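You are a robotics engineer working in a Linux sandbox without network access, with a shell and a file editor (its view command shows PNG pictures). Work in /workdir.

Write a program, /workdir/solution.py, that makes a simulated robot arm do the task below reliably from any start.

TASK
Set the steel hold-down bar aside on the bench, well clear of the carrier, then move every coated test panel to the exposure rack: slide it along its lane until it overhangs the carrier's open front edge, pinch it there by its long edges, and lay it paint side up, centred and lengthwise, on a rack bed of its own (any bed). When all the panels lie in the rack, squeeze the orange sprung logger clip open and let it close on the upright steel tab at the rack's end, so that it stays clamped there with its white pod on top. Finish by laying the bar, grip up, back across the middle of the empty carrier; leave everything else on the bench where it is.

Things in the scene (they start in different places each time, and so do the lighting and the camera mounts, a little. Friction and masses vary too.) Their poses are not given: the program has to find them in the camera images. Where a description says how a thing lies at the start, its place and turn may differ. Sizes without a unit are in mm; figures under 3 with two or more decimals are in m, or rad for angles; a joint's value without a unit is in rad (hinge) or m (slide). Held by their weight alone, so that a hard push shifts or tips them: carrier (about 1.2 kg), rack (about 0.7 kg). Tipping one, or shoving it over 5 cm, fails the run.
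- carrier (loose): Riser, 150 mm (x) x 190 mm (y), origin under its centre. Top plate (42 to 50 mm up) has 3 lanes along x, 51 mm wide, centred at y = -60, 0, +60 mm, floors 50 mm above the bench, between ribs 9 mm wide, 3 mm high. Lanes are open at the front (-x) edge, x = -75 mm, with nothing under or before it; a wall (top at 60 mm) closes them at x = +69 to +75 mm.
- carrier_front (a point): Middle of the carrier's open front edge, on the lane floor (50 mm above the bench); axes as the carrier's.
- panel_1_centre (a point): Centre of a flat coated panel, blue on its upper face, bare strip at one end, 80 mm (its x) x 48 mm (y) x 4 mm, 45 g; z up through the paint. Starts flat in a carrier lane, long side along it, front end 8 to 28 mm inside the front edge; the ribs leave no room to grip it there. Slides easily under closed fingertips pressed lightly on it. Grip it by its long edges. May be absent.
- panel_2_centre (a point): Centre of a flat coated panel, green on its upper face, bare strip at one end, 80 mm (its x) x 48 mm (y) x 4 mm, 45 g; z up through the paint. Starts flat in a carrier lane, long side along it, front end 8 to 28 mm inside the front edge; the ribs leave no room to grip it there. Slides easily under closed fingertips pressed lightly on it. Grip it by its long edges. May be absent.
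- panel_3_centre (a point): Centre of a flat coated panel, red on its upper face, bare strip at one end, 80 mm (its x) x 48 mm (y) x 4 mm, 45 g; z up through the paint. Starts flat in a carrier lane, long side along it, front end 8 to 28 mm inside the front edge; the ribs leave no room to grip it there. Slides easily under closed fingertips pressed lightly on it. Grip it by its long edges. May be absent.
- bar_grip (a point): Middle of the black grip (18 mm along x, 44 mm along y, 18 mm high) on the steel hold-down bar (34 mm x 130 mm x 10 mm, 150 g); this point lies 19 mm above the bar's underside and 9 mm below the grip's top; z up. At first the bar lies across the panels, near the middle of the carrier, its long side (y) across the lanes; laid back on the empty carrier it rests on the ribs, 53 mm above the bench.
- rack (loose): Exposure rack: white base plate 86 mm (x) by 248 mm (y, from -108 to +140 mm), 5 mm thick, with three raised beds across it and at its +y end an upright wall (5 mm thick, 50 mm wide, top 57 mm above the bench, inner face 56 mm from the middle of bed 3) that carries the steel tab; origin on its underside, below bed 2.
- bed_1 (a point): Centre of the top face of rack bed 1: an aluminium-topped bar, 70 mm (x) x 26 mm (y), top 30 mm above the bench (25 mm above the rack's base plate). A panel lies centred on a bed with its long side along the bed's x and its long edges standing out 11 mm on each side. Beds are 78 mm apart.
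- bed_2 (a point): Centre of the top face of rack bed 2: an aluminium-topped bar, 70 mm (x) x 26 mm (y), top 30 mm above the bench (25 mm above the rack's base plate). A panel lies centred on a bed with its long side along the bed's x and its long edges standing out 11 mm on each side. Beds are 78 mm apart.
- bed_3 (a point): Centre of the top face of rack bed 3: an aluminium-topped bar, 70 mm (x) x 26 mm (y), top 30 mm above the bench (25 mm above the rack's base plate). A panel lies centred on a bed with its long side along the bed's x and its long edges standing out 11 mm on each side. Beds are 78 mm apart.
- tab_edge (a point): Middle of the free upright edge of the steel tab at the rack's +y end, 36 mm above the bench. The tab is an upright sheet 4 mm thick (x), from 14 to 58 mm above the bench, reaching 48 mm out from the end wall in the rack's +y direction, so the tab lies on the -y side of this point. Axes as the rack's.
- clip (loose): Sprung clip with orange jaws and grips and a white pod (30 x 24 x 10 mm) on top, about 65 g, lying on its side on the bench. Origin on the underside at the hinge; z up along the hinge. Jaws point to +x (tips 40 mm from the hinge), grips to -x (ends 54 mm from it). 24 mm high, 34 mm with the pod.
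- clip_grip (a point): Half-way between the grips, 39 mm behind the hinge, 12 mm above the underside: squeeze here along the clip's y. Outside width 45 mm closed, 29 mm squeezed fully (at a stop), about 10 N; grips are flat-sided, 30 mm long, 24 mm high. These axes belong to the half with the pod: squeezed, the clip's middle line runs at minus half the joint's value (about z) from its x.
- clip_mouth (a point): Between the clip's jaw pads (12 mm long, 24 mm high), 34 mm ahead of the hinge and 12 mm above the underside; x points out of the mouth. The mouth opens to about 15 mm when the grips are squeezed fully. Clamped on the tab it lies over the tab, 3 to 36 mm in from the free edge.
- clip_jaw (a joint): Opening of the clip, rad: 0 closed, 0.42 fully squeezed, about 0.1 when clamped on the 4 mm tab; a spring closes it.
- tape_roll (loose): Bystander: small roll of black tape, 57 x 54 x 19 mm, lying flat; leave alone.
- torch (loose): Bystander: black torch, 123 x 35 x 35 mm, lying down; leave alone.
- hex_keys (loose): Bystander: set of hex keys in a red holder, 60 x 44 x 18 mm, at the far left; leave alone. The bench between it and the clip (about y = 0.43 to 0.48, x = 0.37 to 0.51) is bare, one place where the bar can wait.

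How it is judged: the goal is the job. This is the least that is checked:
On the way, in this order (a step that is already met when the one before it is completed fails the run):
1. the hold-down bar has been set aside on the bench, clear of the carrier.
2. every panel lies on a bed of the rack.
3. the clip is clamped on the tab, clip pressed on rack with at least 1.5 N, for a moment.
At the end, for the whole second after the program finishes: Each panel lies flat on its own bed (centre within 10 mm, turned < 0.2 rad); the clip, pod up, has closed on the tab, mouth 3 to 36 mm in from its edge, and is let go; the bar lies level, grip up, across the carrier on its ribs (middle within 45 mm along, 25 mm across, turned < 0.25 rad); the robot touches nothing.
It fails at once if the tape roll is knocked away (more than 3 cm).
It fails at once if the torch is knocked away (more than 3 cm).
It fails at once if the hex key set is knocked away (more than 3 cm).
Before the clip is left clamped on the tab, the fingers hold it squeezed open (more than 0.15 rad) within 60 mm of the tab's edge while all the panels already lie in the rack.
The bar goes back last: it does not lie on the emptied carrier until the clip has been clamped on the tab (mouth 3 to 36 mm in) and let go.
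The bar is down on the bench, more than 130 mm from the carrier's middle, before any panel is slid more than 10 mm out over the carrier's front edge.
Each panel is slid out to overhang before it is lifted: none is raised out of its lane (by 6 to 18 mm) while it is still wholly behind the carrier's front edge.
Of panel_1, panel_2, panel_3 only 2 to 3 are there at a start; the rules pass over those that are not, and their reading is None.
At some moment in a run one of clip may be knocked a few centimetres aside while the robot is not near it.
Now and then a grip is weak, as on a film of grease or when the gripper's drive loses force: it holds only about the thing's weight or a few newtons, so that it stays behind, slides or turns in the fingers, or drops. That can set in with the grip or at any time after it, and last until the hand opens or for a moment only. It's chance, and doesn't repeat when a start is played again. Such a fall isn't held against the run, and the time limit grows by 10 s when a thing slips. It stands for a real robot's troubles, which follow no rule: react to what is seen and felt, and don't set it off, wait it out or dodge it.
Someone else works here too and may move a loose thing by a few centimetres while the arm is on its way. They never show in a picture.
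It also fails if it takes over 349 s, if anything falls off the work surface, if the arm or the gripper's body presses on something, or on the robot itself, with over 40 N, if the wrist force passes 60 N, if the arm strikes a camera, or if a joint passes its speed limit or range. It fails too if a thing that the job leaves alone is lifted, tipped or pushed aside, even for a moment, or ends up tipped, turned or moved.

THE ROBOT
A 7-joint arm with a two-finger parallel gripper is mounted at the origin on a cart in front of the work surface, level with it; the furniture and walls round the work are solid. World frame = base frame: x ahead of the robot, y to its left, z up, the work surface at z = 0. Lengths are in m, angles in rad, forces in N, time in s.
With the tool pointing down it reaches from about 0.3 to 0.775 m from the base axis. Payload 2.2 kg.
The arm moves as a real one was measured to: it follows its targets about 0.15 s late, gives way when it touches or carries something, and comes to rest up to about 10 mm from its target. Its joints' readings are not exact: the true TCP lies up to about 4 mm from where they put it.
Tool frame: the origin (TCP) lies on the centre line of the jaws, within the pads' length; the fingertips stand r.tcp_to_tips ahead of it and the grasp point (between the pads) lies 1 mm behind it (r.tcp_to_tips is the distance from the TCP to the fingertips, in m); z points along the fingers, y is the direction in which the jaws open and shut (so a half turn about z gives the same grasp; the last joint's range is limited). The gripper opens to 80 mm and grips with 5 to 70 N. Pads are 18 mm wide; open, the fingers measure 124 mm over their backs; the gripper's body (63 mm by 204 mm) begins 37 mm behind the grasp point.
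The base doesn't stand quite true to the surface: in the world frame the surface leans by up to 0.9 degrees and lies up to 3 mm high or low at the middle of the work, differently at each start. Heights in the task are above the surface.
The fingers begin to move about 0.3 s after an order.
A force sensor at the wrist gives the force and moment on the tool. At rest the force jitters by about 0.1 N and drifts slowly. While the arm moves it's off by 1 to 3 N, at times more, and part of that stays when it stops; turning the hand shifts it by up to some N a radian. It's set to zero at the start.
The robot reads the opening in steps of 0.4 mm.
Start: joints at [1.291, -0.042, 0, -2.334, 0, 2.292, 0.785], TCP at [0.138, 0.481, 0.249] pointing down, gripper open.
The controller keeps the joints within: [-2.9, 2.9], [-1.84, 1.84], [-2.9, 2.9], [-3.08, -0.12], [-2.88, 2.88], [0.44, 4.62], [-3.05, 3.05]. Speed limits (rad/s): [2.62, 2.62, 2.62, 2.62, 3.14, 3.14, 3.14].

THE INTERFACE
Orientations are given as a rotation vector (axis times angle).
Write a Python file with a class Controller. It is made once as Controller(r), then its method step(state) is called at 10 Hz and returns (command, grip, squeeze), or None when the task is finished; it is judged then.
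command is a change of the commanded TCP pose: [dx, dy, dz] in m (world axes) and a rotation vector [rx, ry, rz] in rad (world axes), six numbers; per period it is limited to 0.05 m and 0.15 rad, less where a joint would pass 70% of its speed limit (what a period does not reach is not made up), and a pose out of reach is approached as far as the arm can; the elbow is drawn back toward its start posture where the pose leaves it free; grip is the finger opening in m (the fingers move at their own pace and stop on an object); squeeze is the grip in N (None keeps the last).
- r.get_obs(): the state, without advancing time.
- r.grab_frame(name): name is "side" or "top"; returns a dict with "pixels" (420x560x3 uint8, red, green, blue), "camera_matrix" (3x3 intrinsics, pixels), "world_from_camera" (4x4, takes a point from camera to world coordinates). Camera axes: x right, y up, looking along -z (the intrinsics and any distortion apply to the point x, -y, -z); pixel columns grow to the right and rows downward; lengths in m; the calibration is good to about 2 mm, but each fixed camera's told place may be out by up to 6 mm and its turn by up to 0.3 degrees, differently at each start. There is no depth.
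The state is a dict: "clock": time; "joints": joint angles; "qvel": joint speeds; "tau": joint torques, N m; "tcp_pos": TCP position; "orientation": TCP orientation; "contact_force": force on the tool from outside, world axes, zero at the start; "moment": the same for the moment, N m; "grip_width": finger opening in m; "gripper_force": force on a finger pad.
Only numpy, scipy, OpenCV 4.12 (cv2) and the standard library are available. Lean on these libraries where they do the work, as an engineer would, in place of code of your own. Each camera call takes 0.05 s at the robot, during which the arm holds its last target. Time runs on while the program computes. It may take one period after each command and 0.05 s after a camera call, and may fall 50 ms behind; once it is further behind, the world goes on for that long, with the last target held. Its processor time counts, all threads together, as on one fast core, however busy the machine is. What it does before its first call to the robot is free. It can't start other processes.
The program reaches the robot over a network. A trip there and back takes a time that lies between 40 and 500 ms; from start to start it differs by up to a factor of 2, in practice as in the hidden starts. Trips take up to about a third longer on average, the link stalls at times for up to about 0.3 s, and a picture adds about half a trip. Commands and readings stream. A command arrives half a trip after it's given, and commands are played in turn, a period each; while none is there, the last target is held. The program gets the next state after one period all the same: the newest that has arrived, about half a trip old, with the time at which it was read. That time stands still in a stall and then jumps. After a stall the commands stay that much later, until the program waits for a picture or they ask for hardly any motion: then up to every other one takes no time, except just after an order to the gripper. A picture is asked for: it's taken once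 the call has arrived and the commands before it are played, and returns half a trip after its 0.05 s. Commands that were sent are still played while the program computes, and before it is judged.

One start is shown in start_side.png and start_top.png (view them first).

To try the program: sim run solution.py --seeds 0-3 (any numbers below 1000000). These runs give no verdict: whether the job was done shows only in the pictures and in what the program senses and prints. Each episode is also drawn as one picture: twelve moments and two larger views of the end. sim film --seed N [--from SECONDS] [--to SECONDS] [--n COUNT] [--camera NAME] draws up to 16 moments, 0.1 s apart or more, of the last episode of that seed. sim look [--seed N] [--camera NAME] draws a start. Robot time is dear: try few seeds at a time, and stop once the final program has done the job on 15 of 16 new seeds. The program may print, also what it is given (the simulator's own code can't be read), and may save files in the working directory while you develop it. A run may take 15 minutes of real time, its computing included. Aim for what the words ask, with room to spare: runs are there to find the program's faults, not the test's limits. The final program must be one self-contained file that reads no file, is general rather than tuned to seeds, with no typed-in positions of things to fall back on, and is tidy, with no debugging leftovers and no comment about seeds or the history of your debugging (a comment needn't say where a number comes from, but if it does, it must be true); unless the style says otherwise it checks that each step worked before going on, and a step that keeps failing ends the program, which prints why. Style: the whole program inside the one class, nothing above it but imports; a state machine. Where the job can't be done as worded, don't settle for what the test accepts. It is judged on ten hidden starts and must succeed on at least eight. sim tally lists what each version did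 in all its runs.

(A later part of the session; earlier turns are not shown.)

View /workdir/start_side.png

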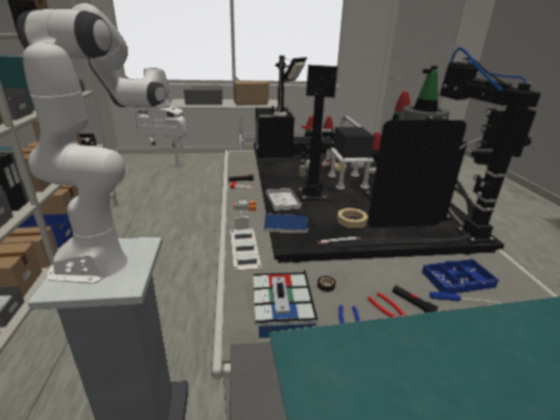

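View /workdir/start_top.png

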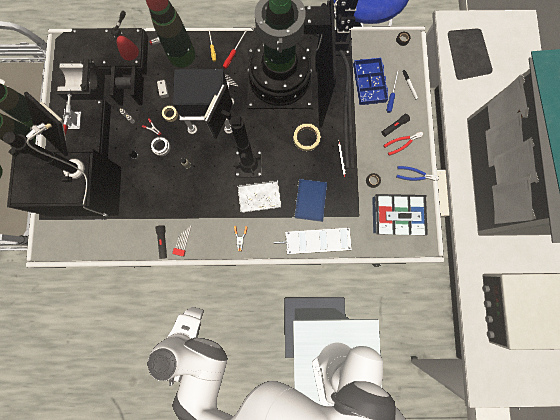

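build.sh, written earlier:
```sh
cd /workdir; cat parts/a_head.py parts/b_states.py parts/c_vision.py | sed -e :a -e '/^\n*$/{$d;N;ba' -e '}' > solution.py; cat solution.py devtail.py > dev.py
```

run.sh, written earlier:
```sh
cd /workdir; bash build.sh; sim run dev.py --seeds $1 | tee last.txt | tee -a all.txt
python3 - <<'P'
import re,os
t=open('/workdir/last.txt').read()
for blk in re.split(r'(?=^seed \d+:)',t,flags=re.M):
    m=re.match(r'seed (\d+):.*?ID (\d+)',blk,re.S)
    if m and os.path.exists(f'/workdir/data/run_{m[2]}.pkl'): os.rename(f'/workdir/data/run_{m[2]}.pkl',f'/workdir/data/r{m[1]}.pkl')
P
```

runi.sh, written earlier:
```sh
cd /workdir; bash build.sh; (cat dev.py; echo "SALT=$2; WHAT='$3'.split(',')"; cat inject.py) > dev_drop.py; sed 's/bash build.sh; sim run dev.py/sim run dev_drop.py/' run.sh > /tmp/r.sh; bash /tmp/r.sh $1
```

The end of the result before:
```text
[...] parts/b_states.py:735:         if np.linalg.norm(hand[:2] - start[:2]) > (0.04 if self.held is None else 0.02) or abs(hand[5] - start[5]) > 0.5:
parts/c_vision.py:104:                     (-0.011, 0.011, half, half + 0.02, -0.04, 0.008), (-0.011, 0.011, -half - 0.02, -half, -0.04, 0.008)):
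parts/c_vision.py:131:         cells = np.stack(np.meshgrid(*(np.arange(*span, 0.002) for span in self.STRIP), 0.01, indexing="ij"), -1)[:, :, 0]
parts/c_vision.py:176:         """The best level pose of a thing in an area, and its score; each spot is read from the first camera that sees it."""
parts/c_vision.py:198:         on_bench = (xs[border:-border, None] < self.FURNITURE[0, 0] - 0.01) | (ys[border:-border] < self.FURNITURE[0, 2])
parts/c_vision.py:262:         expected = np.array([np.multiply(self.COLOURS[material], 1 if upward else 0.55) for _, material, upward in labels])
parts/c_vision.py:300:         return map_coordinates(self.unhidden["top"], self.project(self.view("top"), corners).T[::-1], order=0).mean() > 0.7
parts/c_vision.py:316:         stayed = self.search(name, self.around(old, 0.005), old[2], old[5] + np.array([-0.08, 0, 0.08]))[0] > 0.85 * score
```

```bash
cd /workdir && cat parts/a_head.py && cat run.sh build.sh devtail.py inject.py runi.sh
```

```bash
cd /workdir && sed -n 1,420p parts/b_states.py
```

```bash
cd /workdir && sed -n 421,900p parts/b_states.py
```

```bash
cd /workdir && cat parts/c_vision.py
```

```text
from collections import deque, namedtuple

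import cv2
import numpy as np
from scipy.ndimage import map_coordinates
from scipy.optimize import least_squares
from scipy.spatial.transform import Rotation


class Controller:
    """Moves the test panels from the carrier to the rack, clamps the clip on, puts the bar back.

    A state machine: each state_* method is a generator that yields once per control period and
    returns the name of the next state. Things are found by fitting box models to the pictures.
    A thing's pose is (x, y, height above the bench, roll, pitch, yaw).
    """

    class Failed(Exception):
        """A step did not work; the argument says why."""

    # A grip: the hand's pose, the point in the thing's frame, the hand's turn about the thing's z, the opening before.
    Grip = namedtuple("Grip", "hand at turn opening")
    Held = namedtuple("Held", "name at turn width")

    PANELS = ("blue", "green", "red")
    LANES = (-0.06, 0.0, 0.06)
    BEDS = (-0.078, 0.0, 0.078)
    TAB_EDGE = 0.187        # along the rack's y

    # Boxes of each thing in mm: x0, x1, y0, y1, z0, z1, material and, optionally, a turn about z.
    SHAPES = {
        "carrier": [(-66, 72, -92, 92, 0, 42, "navy"), (-75, 75, -95, 95, 42, 50, "white"),
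                    (69, 75, -95, 95, 50, 60, "black")]
                   + [(-75, 69, y - 4.5, y + 4.5, 50, 53, "black") for y in (-90, -30, 30, 90)],
        "rack": [(-43, 43, -108, 140, 0, 5, "white"), (-25, 25, 134, 139, 5, 57, "steel"),
                 (-2, 2, 139, 187, 14, 58, "steel")]
                + [(-30, 30, y - 5, y + 5, 5, 27, "slate") for y in (-78, 0, 78)]
                + [(-35, 35, y - 13, y + 13, 27, 30, "aluminium") for y in (-78, 0, 78)],
        "bar": [(-17, 17, -65, 65, 0, 10, "steel"), (-9, 9, -22, 22, 10, 28, "black")],
        "clip": [(-56, -27, 7, 14.5, 0, 24, "orange", -0.21), (-56, -27, -14.5, -7, 0, 24, "orange", 0.21),
                 (-28, -5, -1, 2, 0, 24, "steel", -0.55), (-28, -5, -2, 1, 0, 24, "steel", 0.55),
                 (-5, 28, -9, -6, 0, 24, "steel", 0.08), (-5, 28, 6, 9, 0, 24, "steel", -0.08),
                 (28, 40, -5.5, 0, 0, 24, "orange"), (28, 40, 0, 5.5, 0, 24, "orange"),
                 (-14, 16, -12, 12, 24, 34, "white")],
        **{paint: [(-40, -22, -24, 24, 0, 4, "aluminium"), (-22, 40, -24, 24, 0, 4, paint)]
           for paint in PANELS},
    }
    FACES = np.array([[0, 1, 3, 2], [4, 6, 7, 5], [0, 4, 5, 1], [2, 3, 7, 6], [0, 2, 6, 4], [1, 5, 7, 3]])
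    # Rough colour of an upward face, as a multiple of the bench's brightness.
    COLOURS = {"white": (1.55, 1.55, 1.55), "aluminium": (1.5, 1.5, 1.5), "steel": (1.35, 1.35, 1.4),
               "black": (0.35, 0.35, 0.35), "slate": (0.9, 0.9, 0.9), "navy": (0.3, 0.55, 0.95),
               "orange": (1.65, 1.1, 0.55), "red": (1.27, 0.35, 0.33), "green": (0.5, 0.88, 0.68),
               "blue": (0.38, 0.65, 1.08)}
    HUES = {"red": (-20, 10), "orange": (15, 58), "green": (110, 175), "blue": (195, 240)}
    # Patches by which a thing is recognised, in mm: x0, x1, y0, y1, z, look ("-": anything but).
    PATCHES = {
        "carrier": [(x0, x1, y, y, 53, "dark") for y in (-90, -30, 30, 90) for x0, x1 in ((-72, -40), (35, 70))]
                   + [(44, 62, y - 18, y + 18, 53, "light") for y in (-60, 0, 60)]
                   + [(72, 72, -85, 85, 60, "dark"), (-92, -84, -90, 90, 53, "-dark")],
        "rack": [(-38, 38, y0, y1, 5, "light") for y0, y1 in ((-44, -34), (34, 44), (108, 122))]
                + [(x, x, -100, 130, 5, "light") for x in (-39, 39)]
                + [(x, x, -100, 130, 5, "-light") for x in (-50, 50)]
                + [(-38, 38, -120, -116, 5, "-light"), (12, 38, 148, 160, 5, "-light"),
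                   (-38, -12, 148, 160, 5, "-light")],
        "bar": [(-6, 6, y0, y1, 28, "dark") for y0, y1 in ((-19, -8), (-6, 6), (8, 19))]
               + [(x, x, y0, y1, 10, "light") for x in (-12, 12) for y0, y1 in ((-60, -32), (32, 60))]
               + [(-6, 6, y, y, 28, "-dark") for y in (-34, 34)],
        "clip": [(-49, -40, 18, 20, 24, "orange"), (-49, -40, -20, -18, 24, "orange"),
                 (-35, -26, 15, 17, 24, "orange"), (-35, -26, -17, -15, 24, "orange"),
                 (32, 37, -3, 3, 24, "orange"), (-10, 10, -8, 8, 34, "light")],
        **{paint: [(x0, x1, y0, y1, 4, paint) for x0, x1 in ((-17, 6), (12, 35)) for y0, y1 in ((-19, -5), (5, 19))]
                  + [(-15, 35, y, y, 4, "-" + paint) for y in (-31, 31)]
                  + [(47, 47, -20, 20, 4, "-" + paint), (-36, -28, -18, 18, 4, "light")]
           for paint in PANELS},
    }
    WORK_AREA = ((0.36, 0.70), (-0.42, 0.58))
    BLUR = {"top": 0.55, "side": 0.95}

    # The arm's links (modified Denavit-Hartenberg: a, d, twist in quarter turns).
    LINKS = ((0, 0.333, 0), (0, 0, -1), (0, 0.316, 1), (0.0825, 0, 1), (-0.0825, 0.384, -1), (0, 0, 1), (0.088, 0, 1))
    # The dark, slanted disc that caps the last joint: the top camera's calibration mark.
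    CAP_OFFSET, CAP_SLANT, CAP_RADIUS = -0.0731, -0.155, 0.0341

    # Built-in furniture behind the work strip that the hand must clear: x0, x1, y0, y1, z0, z1.
    FURNITURE = np.array([(0.533, 1.5, -0.095, 1.3, 0, 0.069), (0.547, 0.7, 0.19, 0.37, 0.069, 0.087),
                          (0.512, 0.7, 0.04, 0.155, 0.069, 0.081)])
    STRIP = ((0.392, 0.518), (0.0, 0.62))       # the bench between its front rim and that furniture

    FREE, LEVEL, TOUCHING = (1, 1, 1), (1, 1, 0), (0, 0, 0)     # the axes along which the arm's error is trimmed
    TRAVEL_HEIGHT = 0.125
    OVERHANG = 0.030        # how far a panel is slid out; it would tip at 0.040
    PINCH = 0.017           # from the carrier's front edge to the middle of the pads
    MOUTH_DEPTH = 0.024     # how far the clip's mouth goes over the tab: its pod then overlaps the tab too
    MAX_VISITS = 5          # tries of one step on one thing

    def __init__(self, r):
        self.robot = r
        self.obs = r.get_obs()
        self.boxes = {name: self.build_boxes(name) for name in self.SHAPES}
        self.blocks = {name: np.stack([boxes.min(1), boxes.max(1)], -1).reshape(-1, 6)
                       for name, boxes in self.boxes.items()}

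        self.told, self.pictures, self.brightness, self.unhidden = {}, {}, {}, {}
        self.calibration = np.zeros(15)     # top camera (6), side camera (6), bench height and slopes (3)
        self.cap_sightings, self.ties, self.touches = {}, {}, {}
        self.poses, self.layer, self.clutter = {}, {}, None

        self.sent = self.obs["tcp_pos"].copy(), Rotation.from_rotvec(self.obs["orientation"])
        self.goal = self.hand_in_world()
        self.trim = np.zeros(6)
        self.recent_goals, self.recent_trims = deque(maxlen=6), deque(maxlen=5)
        self.trimming = self.FREE
        self.opening, self.squeeze = 0.08, 20.0

        self.held = None
        self.subject = None     # the thing being worked on
        self.unsettled = set()  # things that were let go and have not been seen since
        self.visits = {}
        self.state = "find_things"
        self.activity = self.state_find_things()

    def step(self, state):
        self.obs = state
        while self.state is not None:
            try:
                self.watch()
                next(self.activity)
                return self.command(), self.opening, self.squeeze
            except StopIteration as finished:
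                self.enter(finished.value)
            except self.Failed as failure:
                print(f"{state['clock']:.1f} s, {self.state} ({self.subject}): {failure}")
                self.enter("recover")
        return None

    def enter(self, state):
        """Switch to a state; None ends the program, as does a step that keeps failing."""
        step = state, self.subject
        self.visits[step] = self.visits.get(step, 0) + 1
        if state != "survey" and self.visits[step] > self.MAX_VISITS * (2 if state == "recover" else 1):
            print(f"Giving up: {self.state if state == 'recover' else state} keeps failing ({self.subject}).")
            state = None
        self.state = state
        if state:
            self.activity = getattr(self, "state_" + state)()

    def watch(self):
        """Break off the current state on a collision or when the held thing is gone."""
        if self.state == "recover":
            return
        if np.linalg.norm(self.obs["contact_force"]) > 24:
            self.goal, self.trim = self.hand_in_world(), np.zeros(6)
            raise self.Failed("the hand ran into something")
        if self.held and not self.holding():
            raise self.Failed("it slipped out of the fingers")

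cd /workdir; bash build.sh; sim run dev.py --seeds $1 | tee last.txt | tee -a all.txt
python3 - <<'P'
import re,os
t=open('/workdir/last.txt').read()
for blk in re.split(r'(?=^seed \d+:)',t,flags=re.M):
    m=re.match(r'seed (\d+):.*?ID (\d+)',blk,re.S)
    if m and os.path.exists(f'/workdir/data/run_{m[2]}.pkl'): os.rename(f'/workdir/data/run_{m[2]}.pkl',f'/workdir/data/r{m[1]}.pkl')
P
cd /workdir; cat parts/a_head.py parts/b_states.py parts/c_vision.py | sed -e :a -e '/^\n*$/{$d;N;ba' -e '}' > solution.py; cat solution.py devtail.py > dev.py

import pickle, os, time, traceback
Base=Controller
class Controller(Base):
    def __init__(s,r):
        s.L=[];s.P=[];s.ev=[];s.id=None;s.tlast=0
        Base.__init__(s,r)
    def say(s,*a):
        s.ev.append('%.1f '%s.obs['clock']+' '.join(str(x) for x in a))
    def enter(s,st):
        if st is None and 'clip' in s.poses:
            q=s.refine('clip',s.refine('clip',s.poses['clip'],range(6)),range(6)); R=s.poses['rack']; C=s.poses['carrier']
            print('END clip mouth',(np.array(s.mouth_on_tab(q))*1e3).round(1),'tilt',q[3:5].round(2),'panels',[((s.local(R,s.poses[n])*1e3).round(1).tolist(),round(float(s.wrap(s.poses[n][5]-R[5],np.pi)),2)) for n in s.PANELS if n in s.poses],'bar',(s.local(C,s.poses['bar'])*1e3).round(1))
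        Base.enter(s,st); s.say('->',s.state,s.subject); s.dump()
    def dump(s):
        if s.state is None: s.P=[dict(p,fr=[dict(f,pixels=cv2.imencode('.png',f['pixels'])[1] if f['pixels'].ndim==3 else f['pixels']) for f in p['fr']]) for p in s.P]
        pickle.dump(dict(L=s.L,P=s.P,ev=s.ev),open('/workdir/data/run_%s.pkl'%s.id,'wb')) if s.state in (None,) else 0
    def take_pictures(s):
        rob=s.robot; fr=[]
        class W:
            def grab_frame(_,n): f=rob.grab_frame(n); fr.append(f); return f
            def get_obs(_): return rob.get_obs()
        s.robot=W(); Base.take_pictures(s); s.robot=rob
        if s.id is None: s.id=int(fr[0]['pixels'].sum()); print('ID',s.id)
        s.P.append(dict(obs=s.obs,fr=fr,cal=s.calibration.copy(),poses={k:v.copy() for k,v in s.poses.items()},state=s.state,held=s.held and tuple(s.held),unsettled=set(s.unsettled),subject=s.subject,br=dict(s.brightness),boxes=dict(s.boxes),ties=dict(s.ties),caps=dict(s.cap_sightings),touches=dict(s.touches)))
        s.say('pic',len(s.P)-1)
    def search_near(s,n):
        r=Base.search_near(s,n); s.sc=r[0]; return r
    def info(s,n):
        p=s.poses[n]
        if n in s.PANELS: return 'overhang %.1f'%(1e3*s.overhang(p)) if s.lane_of(p) is not None else ('rack-local',(s.local(s.poses['rack'],p)*1e3).round(1))
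        if n=='clip' and p[2]>.002: return 'mouth',(np.array(s.mouth_on_tab(p))*1e3).round(1)
        return ''
    def track(s,n):
        old=s.poses[n].copy(); r=Base.track(s,n); d=(s.poses[n]-old)*1e3
        if not r or n==s.subject or np.abs(d[:2]).max()>1.5 or s.sc<.5: s.say('   track',n,r,'%.2f'%s.sc,'top' if s.seen_from_top(n,old) else 'side',d[[0,1,5]].round(1),s.info(n))
        return r
    def supports(s,n,p):
        s.say('   free fit',n,p.round(4)); return Base.supports(s,n,p)
    def locate(s,n):
        u=n in s.unsettled; Base.locate(s,n)
        if u: s.say('   LOC',n,s.poses[n].round(4),s.info(n))
    def calibrate(s):
        if s.touches and len(s.touches)!=getattr(s,'nt',0):
            s.nt=len(s.touches); t=list(s.touches.values())[-1]; s.say('   touch err %.1f'%(1e3*(t[2]-s.bench_level(t)[2])))
        Base.calibrate(s)
    def clip_offset(s):
        r=Base.clip_offset(s); s.say('   clip_offset %.4f'%r); return r
    def droop(s):
        r=Base.droop(s); s.say('   droop %.3f'%r); return r
    def grasp(s,n,g,*a):
        s.say('   grasp',n,g.hand.round(3),np.round(g.at,3),g.opening); return Base.grasp(s,n,g,*a)
    def plan_drag(s,n):
        r=Base.plan_drag(s,n); s.say('   DRAG',r[0].round(3),r[1].round(2),r[2]); return r
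    def release(s,o):
        s.say('   release',s.held and s.held_pose().round(4), s.held and s.held.name=='clip' and np.round(s.mouth_on_tab(s.held_pose()),4),s.obs['contact_force'].round(1)); return Base.release(s,o)
    def step(s,st):
        try: r=Base.step(s,st)
        except Exception:
            traceback.print_exc(); print(traceback.format_exc()); s.state=None; r=None
        s.L.append((s.state,st,s.goal.copy(),s.trim.copy(),s.opening))
        if r is None: s.dump()
        elif np.linalg.norm(st['contact_force'])>30 or st['clock']>346:
            k=s.state; s.state=None; s.dump(); s.state=k
        return r

Dev=Controller
class Controller(Dev):
    def step(s,st):
        r=Dev.step(s,st)
        if r is None: return r
        if not hasattr(s,'plan'):
            g=np.random.default_rng(s.id+SALT); s.cnt={}; s.op=0
            s.plan={('lay_panel',int(g.integers(1,3))):int(g.integers(4,28)),
                    (str(g.choice(['park_bar','return_bar'])),1):int(g.integers(10,55)),('clamp_clip',1):int(g.integers(5,45))}
            s.plan={k:v for k,v in s.plan.items() if any(w in k[0] for w in WHAT)}
            print('plan',s.plan); s.prev=None
        if s.state!=s.prev: s.cnt[s.state]=s.cnt.get(s.state,0)+1; s.tick=0; s.prev=s.state
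        s.tick+=1
        if s.plan.get((s.state,s.cnt[s.state]))==s.tick and s.held: s.op=4; s.w=s.held.width+(.0015 if s.held.name!='clip' else .03); s.say('INJECT',st['tcp_pos'].round(3))
        if s.op: s.op-=1; return r[0],s.w,r[2]
        return r
cd /workdir; bash build.sh; (cat dev.py; echo "SALT=$2; WHAT='$3'.split(',')"; cat inject.py) > dev_drop.py; sed 's/bash build.sh; sim run dev.py/sim run dev_drop.py/' run.sh > /tmp/r.sh; bash /tmp/r.sh $1
```

```text
    # ------------------------------------------------------------------ states

    def state_find_things(self):
        self.take_pictures()
        for name, swing in (("carrier", 0.7), ("rack", 0.6), ("clip", np.pi), ("bar", 0.7)):
            area, height = (self.around(self.poses["carrier"], 0.06), 0.054) if name == "bar" else (self.WORK_AREA, 0.0)
            score, pose = self.search(name, area, height, np.arange(-swing, swing, 0.1 if name == "clip" else 0.05))
            if score < 0.5:
                print(f"Giving up: the {name} is not to be seen.")
                return None
            self.poses[name] = self.refine(name, pose, cameras=("top",))
        self.find_panels_in_lanes()
        self.tie_cameras("carrier", [(0, 0, 0.05)])
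        self.tie_cameras("rack", [(0, -0.078, 0.03), (0, 0.13, 0.03)])
        self.tie_cameras("clip", [(0, 0, 0.024)])
        yield
        return "feel_bench"

    def state_feel_bench(self):
        """Touch the bare bench to learn its height, and show the wrist's cap to the top camera."""
        hand = np.r_[self.bar_spot()[:2], self.robot.tcp_to_tips, 0, 0, np.pi / 4]
        self.opening = 0.0
        yield from self.travel(np.r_[hand[:2], 0.07, hand[3:]])
        yield from self.look()
        yield from self.touch(hand, 0.014, "bench")
        yield from self.travel(np.array([0.43, 0.08, self.TRAVEL_HEIGHT, 0, 0, np.pi / 4]))
        yield from self.look()
        self.subject = "bar"
        return "pick_bar"

    def state_survey(self):
        """Draw back, see where everything is and choose the next step."""
        yield from self.look_from_afar()
        self.locate_all()
        if "bench" not in self.touches:
            return "feel_bench"

        waiting = [name for name in self.PANELS if name in self.poses and not self.is_racked(name)]
        if not waiting and self.clip_is_clamped():
            if self.bar_is_home():
                print(f"Done at {self.obs['clock']:.1f} s.")
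                return None
            self.subject = "bar"
            return "pick_bar"
        if not self.bar_is_aside():
            self.subject = "bar"
            return "pick_bar"
        if ("bar", 0) not in self.ties:
            self.tie_cameras("bar", [(0, 0, 0.02)])
        if not waiting:
            self.subject = "clip"
            return "pick_clip"
        # A panel that is out of its lane comes first, then the lane nearest the rack.
        lanes = {name: self.lane_of(self.poses[name]) for name in waiting}
        self.subject = max(waiting, key=lambda name: 1 if lanes[name] is None else lanes[name])
        return "slide_panel" if self.needs_sliding(self.poses[self.subject]) else "pick_panel"

    def state_pick_bar(self):
        def top():
            return self.hand_for(self.poses["bar"], (0, 0, 0.028 + self.robot.tcp_to_tips), np.pi / 2)

        def grip():
            options = [((0, 0, z), turn, opening, roll) for roll in (0, 0.12, -0.12)
                       for turn, opening in ((np.pi / 2, 0.038), (0, 0.06)) for z in (0.021, 0.026)]
            return self.required(self.best_grip("bar", self.poses["bar"], options))

        if "bar" not in self.touches:
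            self.opening = 0.0
            yield from self.hover(top, 0.04, ["bar"])
            yield from self.touch(top(), 0.013, "bar")
            yield from self.rise(0.015)
        else:
            self.opening = grip().opening
            yield from self.hover(lambda: grip().hand, 0.05, ["bar"])
        yield from self.grasp("bar", grip(), 0.018 if abs(np.cos(grip().turn)) < 0.7 else 0.044, 45)
        return self.placing_state()

    def state_park_bar(self):
        self.track("rack")
        spot = self.bar_spot()
        yield from self.carry_bar(spot)
        self.mark("bar", spot, True)    # should something be in the way there, the next try goes elsewhere
        yield from self.put_down(spot, 0.034)
        return "survey"

    def state_return_bar(self):
        def home():
            return self.poses["carrier"] + (0, 0, 0.053, 0, 0, 0)

        yield from self.carry_bar(home())
        yield from self.hover(lambda: self.hand_to_place(home()), 0.03, ["carrier"])
        yield from self.put_down(home(), 0.05)
        return "survey"

    def state_slide_panel(self):
        name = self.subject

        def press_point():
            carrier, panel = self.poses["carrier"], self.poses[name]
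            if self.lane_of(panel) is None:
                raise self.Failed("it has left its lane")
            x = max(self.local(carrier, panel)[0] + 0.012, -0.06)
            return self.hand_for(carrier, (x, self.lane_of(panel), 0.054 + self.robot.tcp_to_tips), 0)

        self.opening = 0.0
        yield from self.hover(press_point, 0.045, ["carrier", name])
        distance = self.OVERHANG - self.overhang(self.poses[name])
        yaw = self.poses["carrier"][5]
        outward = -np.array([np.cos(yaw), np.sin(yaw)])
        unloaded = yield from self.touch(press_point(), 0.005, name, relax=False)
        yield from self.drag(outward, distance, unloaded)
        self.poses[name][:2] += outward * distance
        yield from self.rise(0.015)
        return "pick_panel"

    def state_pick_panel(self):
        name = self.subject

        def grip():
            carrier, panel = self.poses["carrier"], self.poses[name]
            lane = self.lane_of(panel)
            if lane is None:
                return self.required(self.stray_panel_grip(name, panel))
            panel[:2], panel[5] = self.point(carrier, self.local(carrier, panel)[0], lane)[:2], carrier[5]
            at = (self.overhang(panel) - 0.04 - min(self.PINCH, self.overhang(panel) - 0.011), 0, 0.003)
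            return self.Grip(self.hand_for(panel, at, 0), at, 0, 0.068)

        if self.lane_of(self.poses[name]) is None and self.stray_panel_grip(name, self.poses[name]) is None:
            return "drag_panel_clear"
        self.opening = grip().opening
        yield from self.hover(lambda: grip().hand, 0.05, ["carrier", name])
        panel, rack = self.poses[name], self.poses["rack"]
        if self.needs_sliding(panel):
            return "slide_panel"
        way_out = self.point(rack, -0.082 - self.local(rack, panel)[0]) - rack[:3] if self.between_beds(panel) else None
        yield from self.grasp(name, grip(), 0.048, 40, way_out)
        return "lay_panel"

    def state_drag_panel_clear(self):
        """A fallen panel lies where the fingers have no room: drag it to where they have."""
        name = self.subject
        hand, direction, distance = self.plan_drag(name)
        self.opening = 0.0
        yield from self.travel(hand + (0, 0, 0.06, 0, 0, 0))
        unloaded = yield from self.touch(hand, 0.009, relax=False)
        self.unsettled.add(name)
        yield from self.drag(direction, distance, unloaded)
        self.poses[name][:2] += direction * distance
        return "survey"

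    def state_lay_panel(self):
        name = self.subject
        others = [self.local(self.poses["rack"], self.poses[other]) for other in self.PANELS
                  if other in self.poses and other != name]
        room = {y: min([max(abs(at[0]) - 0.03, abs(at[1] - y)) for at in others], default=1) for y in self.BEDS}
        # Farthest first, so that no panel is carried over another; the bed by the wall only if it is needed.
        bed = max([y for y in self.BEDS[:len(others) + 1] if room[y] > 0.06], default=max(room, key=room.get))

        def short_of_furniture(hand):
            """The hand's pose, drawn back so that the panel passes in front of the furniture."""
            return hand - np.eye(6)[0] * max(0, self.pose_in(hand)[0] + 0.045 - self.FURNITURE[:, 0].min())

        def waiting_pose():
            return short_of_furniture(self.hand_to_place(self.bed_pose(bed)))

        here = self.hand()
        if here[0] - short_of_furniture(here)[0] > 0.01:
            yield from self.move(short_of_furniture(here), speed=0.1)
        yield from self.hover(waiting_pose, 0.035, ["rack"], 0.072)
        aim, low = self.hand_to_place(self.bed_pose(bed)), np.eye(6)[2] * 0.011
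        if aim[0] - waiting_pose()[0] > 0.002 and not (yield from self.feel(waiting_pose() + low, 0.04, 4.0)):
            yield from self.feel(aim + low, 0.02)
        yield from self.put_down(self.bed_pose(bed), 0.058)
        return "survey"

    def state_pick_clip(self):
        if self.clip_grip(self.poses["clip"]) is not None:
            self.opening = 0.062
            yield from self.hover(lambda: self.hand_for(self.poses["clip"], (-0.039, 0, 0.02), np.pi), 0.06, ["clip"])
        grip = self.clip_grip(self.poses["clip"])
        if grip is None:
            return "lift_clip_by_pod"
        yield from self.grasp("clip", grip, 0.028, 28)
        return "clamp_clip"

    def state_lift_clip_by_pod(self):
        """The hand has no room to squeeze the clip where it lies, so it is moved first."""
        def grip():
            options = [((0.001, 0, 0.034), side + skew, 0.05, 0) for skew in (0, 0.3, -0.3) for side in (0, np.pi / 2)]
            return self.required(self.best_grip("clip", self.poses["clip"], options))

        self.opening = 0.05
        yield from self.hover(lambda: grip().hand, 0.05, ["clip"])
        yield from self.grasp("clip", grip(), 0.024 if abs(np.cos(grip().turn)) > 0.7 else 0.030, 30)
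        return "set_down_clip"

    def state_set_down_clip(self):
        tab = self.point(self.poses["rack"], 0, self.TAB_EDGE)
        spots = [np.array([x, y, 0, 0, 0, yaw]) for y in np.arange(tab[1] + 0.04, 0.52, 0.012)
                 for x, yaw in ((0.435, np.pi), (0.425, np.pi + 0.5), (0.42, 1.5 * np.pi))]
        spots = [spot for spot in spots if self.headroom(self.hand_for(spot, (-0.039, 0, 0.02), np.pi), 0.076, "clip") > 0]
        spot = self.bare_spot("clip", spots, self.hand()[1])
        above = self.hand_to_place(spot) + (0, 0, 0.034, 0, 0, 0)
        yield from self.travel(above, self.clip_travel_height(above))
        self.mark("clip", spot, True)
        yield from self.put_down(spot, 0.062 if self.squeezing_clip() else 0.046)
        return "survey"

    def state_clamp_clip(self):
        """Push the open clip over the tab and rest its pod on the tab's top, so that it cannot tip when let go."""
        sideways = 0.0

        def hand_at(depth, lift):
            rack = self.poses["rack"]
            hinge = self.point(rack, sideways, self.TAB_EDGE - depth + 0.034, 0.058 - 0.024 + lift)
            return self.hand_to_place(np.r_[hinge, 0, 0, rack[5] - np.pi / 2])

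        def ready():
            return hand_at(-0.026, 0.005)

        yield from self.hover(ready, 0, ["rack"], self.clip_travel_height(ready()))
        if not self.firm() or self.droop() > 0.13:
            print(f"{self.obs['clock']:.1f} s: the clip is not held well; setting it down to grip it again.")
            return "set_down_clip"
        sideways = -np.clip(self.clip_offset(), -0.008, 0.008) / 2      # side camera and arm are trusted alike
        for lift in (0.005, 0.009):
            yield from self.move(hand_at(-0.014, lift), speed=0.04)
            yield from self.settle(0.0015)
            blocked = yield from self.feel(hand_at(self.MOUTH_DEPTH, lift), 0.018, 1.6)
            depth = self.mouth_on_tab(self.held_pose())[1]
            snapped_on = not self.firm() and depth > -0.004     # drawing it back now would drag the rack
            if snapped_on or not blocked or depth > self.MOUTH_DEPTH - 0.004:
                break
        if depth < 0.008 and not snapped_on:
            yield from self.move(ready(), speed=0.04)
            raise self.Failed("the jaws ran into the tab")
        yield from self.feel(hand_at(depth if blocked else self.MOUTH_DEPTH, -0.0015), 0.008, 1.2)
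        yield from self.release(next((opening for opening in (0.072, 0.062)
                                      if self.headroom(self.hand(), opening, "clip") > 0), 0.052))
        self.boxes["clip"] = self.build_boxes("clip", 0.1)
        return "survey"

    def state_recover(self):
        """Back off after a failed step, then carry on from what is held and seen."""
        self.goal, self.trimming = self.hand_in_world(), self.TOUCHING
        yield from self.wait(6)
        if self.held and self.obs["grip_width"] > 0.01:
            tries = self.visits.get((self.placing_state(), self.subject), 0)
            if tries < self.MAX_VISITS - 1 and (self.holding() or self.subject == "clip"):
                yield from self.rise(0.015)
                return self.placing_state()
            yield from self.feel(np.r_[self.hand()[:2], 0.008, self.hand()[3:]], 0.02)
        if self.obs["grip_width"] > 0.01 and self.opening == 0:
            yield from self.release(0.062 if self.subject == "clip" else min(self.obs["grip_width"] + 0.012, 0.08))
        self.let_go()
        return "survey"

    # ------------------------------------------------------------------ how the job stands

    def lane_of(self, panel):
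        """The y of the carrier's lane that a panel lies in, or None."""
        carrier = self.poses["carrier"]
        x, y, z = self.local(carrier, panel)
        lane = min(self.LANES, key=lambda middle: abs(middle - y))
        lies_in = abs(y - lane) < 0.006 and -0.08 < x < 0.035 and abs(z - 0.05) < 0.003
        return lane if lies_in and abs(self.wrap(panel[5] - carrier[5])) < 0.13 else None

    def overhang(self, panel):
        return -0.075 - (self.local(self.poses["carrier"], panel)[0] - 0.04)

    def needs_sliding(self, panel):
        return self.lane_of(panel) is not None and self.overhang(panel) < 0.025

    def bed_pose(self, bed):
        """Where a panel belongs on a bed: centred, unless the rack stands so far back that it would meet the furniture."""
        rack = self.poses["rack"]
        excess = self.point(rack, 0.04, bed)[0] + 0.024 * abs(np.sin(rack[5])) + 0.001 - self.FURNITURE[0, 0]
        return np.r_[self.point(rack, -np.clip(excess, 0, 0.007), bed, 0.03), 0, 0, rack[5]]

    def is_racked(self, name):
        """Whether a panel lies properly on a bed; only a panel that was just laid is held to the tighter limit."""
        rack, panel = self.poses["rack"], self.poses[name]
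        x, y, z = self.local(rack, panel)
        bed = min(self.BEDS, key=lambda middle: abs(middle - y))
        off_aim = np.linalg.norm((panel - self.bed_pose(bed))[:2])
        centred = np.hypot(x, y - bed) < 0.0088 and (name != self.subject or off_aim < 0.006)
        flat = abs(z - 0.03) < 0.003 and not panel[3:5].any()
        return centred and flat and abs(self.wrap(panel[5] - rack[5], np.pi)) < (0.12 if name == self.subject else 0.17)

    def mouth_on_tab(self, clip):
        """Where the clip's mouth is: how far beside the tab, how far in from its edge, how high."""
        x, y, z = self.local(self.poses["rack"], self.point(clip, 0.034, 0, 0.012))
        return x, self.TAB_EDGE - y, z

    def clip_is_clamped(self):
        clip = self.poses["clip"]
        beside, depth, height = self.mouth_on_tab(clip)
        return abs(beside) < 0.005 and 0.006 < depth < 0.033 and height > 0.025 and np.abs(clip[3:5]).max() < 0.3

    def bar_is_aside(self):
        """Whether the bar is down on the bench, well clear of the carrier and of the tab."""
        bar = self.poses["bar"]
        return (bar[2] < 0.004 and np.linalg.norm((bar - self.poses["carrier"])[:2]) > 0.2
                and self.local(self.poses["rack"], bar)[1] > self.TAB_EDGE + 0.065)

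    def bar_is_home(self):
        carrier, bar = self.poses["carrier"], self.poses["bar"]
        x, y, z = self.local(carrier, bar)
        return (abs(x) < 0.025 and abs(y) < 0.015 and abs(z - 0.053) < 0.004 and not bar[3:5].any()
                and abs(self.wrap(bar[5] - carrier[5], np.pi)) < 0.15)

    def placing_state(self):
        """The state that puts the held thing where it belongs."""
        if self.subject == "bar":
            racked = all(self.is_racked(name) for name in self.PANELS if name in self.poses)
            return "return_bar" if racked and self.clip_is_clamped() else "park_bar"
        if self.subject == "clip":
            return "clamp_clip" if self.squeezing_clip() and self.firm() else "set_down_clip"
        return "lay_panel"

    def squeezing_clip(self):
        return self.held.name == "clip" and self.held.at[0] < -0.02

    def holding(self):
        """Whether the held thing is still between the fingers; a weak grip lets the clip's spring push them apart."""
        return -0.007 < self.obs["grip_width"] - self.held.width < (0.03 if self.squeezing_clip() else 0.004)

    def firm(self):
        return self.obs["gripper_force"] > 0.65 * self.squeeze

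    # ------------------------------------------------------------------ planning

    def hand_for(self, pose, at, turn, roll=0.0):
        """The hand's pose at a point of a thing, turned about the thing's z; yaw suits the last joint's range."""
        position = self.point(pose, *at)
        angles = (Rotation.from_euler("xyz", pose[3:]) * Rotation.from_euler("ZX", [turn, roll])).as_euler("xyz")
        angles[2] = self.neutral_yaw(position) + self.wrap(angles[2] - self.neutral_yaw(position))
        return np.r_[position, angles]

    @staticmethod
    def neutral_yaw(position):
        """The hand's yaw at which the last joint is in the middle of its range."""
        return np.arctan2(position[1], position[0]) + np.pi / 4

    def turnable(self, hand):
        return abs(hand[5] - self.neutral_yaw(hand)) < 2.6 and np.abs(hand[3:5]).max() < 0.8

    def hand_to_place(self, pose, near_yaw=None):
        """The hand's pose that brings the held thing to a pose; the bar and the panels may lie either way round."""
        options = [self.hand_for(pose + (0, 0, 0, 0, 0, half), self.held.at, self.held.turn)
                   for half in ((0,) if self.held.name == "clip" else (0, np.pi))]
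        near_yaw = self.goal[5] if near_yaw is None else near_yaw
        return min(options, key=lambda hand: abs(hand[5] - near_yaw) + 10 * (not self.turnable(hand)))

    def pose_in(self, hand):
        """The pose of the held thing for a pose of the hand."""
        rotation = Rotation.from_euler("xyz", hand[3:]) * Rotation.from_euler("z", -self.held.turn)
        return np.r_[hand[:3] - rotation.apply(self.held.at), rotation.as_euler("xyz")]

    def held_pose(self):
        return self.pose_in(self.hand())

    def headroom(self, hand, opening, ignore):
        """How far the hand, at a pose, stays above the bench, the furniture and the other things."""
        body = [(x, y, 0.036) for x in (-0.024, 0, 0.024) for y in np.linspace(-0.102, 0.102, 19)]
        fingers = [(x, side * (opening / 2 + y), z) for x in (-0.009, 0, 0.009) for side in (-1, 1)
                   for y, z in ((0, -0.0085), (0.008, -0.0085), (0.014, 0.012), (0.02, 0.028))]
        points = self.point(hand, *np.transpose(body + fingers))
        room = points[:, 2].min()
        for (x, y, z), (x0, x1, y0, y1, _, top) in self.against_solids(points, ignore):
            over = (x > x0 - 0.003) & (x < x1 + 0.003) & (y > y0 - 0.003) & (y < y1 + 0.003)
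            room = (z - top)[over].min(initial=room)
        return room

    def inside_something(self, points, ignore):
        return any(((x > x0) & (x < x1) & (y > y0) & (y < y1) & (z > z0 - 0.002) & (z < z1)).any()
                   for (x, y, z), (x0, x1, y0, y1, z0, z1) in self.against_solids(points, ignore))

    def against_solids(self, points, ignore):
        """For the furniture and each thing but one: some points in its frame, and the bounds of its boxes."""
        yield points.T[..., None], self.FURNITURE.T
        for name, pose in self.poses.items():
            if name != ignore:
                yield self.local(pose, points).T[..., None], self.blocks[name].T

    def best_grip(self, name, pose, options):
        """The first of some grips (point, turn, opening, roll) that the hand has room for, either way round, or None."""
        for at, turn, opening, roll in options:
            grips = [self.Grip(self.hand_for(pose, at, turn + half, roll), at, turn + half, opening)
                     for half in (0, np.pi)]
            for grip in sorted(grips, key=lambda grip: abs(grip.hand[5] - self.goal[5])):
                if self.turnable(grip.hand) and self.headroom(grip.hand, opening, name) > 0:
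                    return grip
        return None

    def required(self, grip):
        if grip is None:
            raise self.Failed("the hand has no room to grip it")
        return grip

    def between_beds(self, panel):
        x, y, z = self.local(self.poses["rack"], panel)
        return abs(x) < 0.075 and -0.1 < y < 0.13 and z < 0.018

    def stray_panel_grip(self, name, panel, openings=(0.064, 0.057)):
        """A grip on the long edges of a panel that is not in a lane, or None."""
        places = (-0.006, 0.006, -0.019, 0.019, -0.032, 0.032)
        if self.between_beds(panel):    # it can only be drawn out forward
            places = [x for x in places if self.local(self.poses["rack"], self.point(panel, x))[0] < -0.045]
        heights = (0.0092,) if panel[2] < 0.002 else (0.003, 0.006, 0.009)
        rolls = (0, panel[3] / 2) if panel[3] else (0,)
        return self.best_grip(name, panel, [((x, 0, z), 0, opening, roll) for roll in rolls for opening in openings
                                            for x in places for z in heights])

    def plan_drag(self, name):
        """The shortest free drag that leaves a panel grippable: (the hand's pose to press at, direction, distance)."""
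        panel = self.poses[name]
        outline = self.point(panel, *np.transpose([(x, y, 0.003) for x in np.linspace(-0.038, 0.038, 7) for y in (-0.022, 0, 0.022)]))
        presses = [self.hand_for(np.r_[self.point(panel, x, y, 0.004), 0, 0, yaw], (0, 0, self.robot.tcp_to_tips), 0, roll)
                   for roll in (0, 0.3, -0.3) for x, y in ((0, 0), (0, 0.01), (0, -0.01), (-0.018, 0), (0.018, 0))
```

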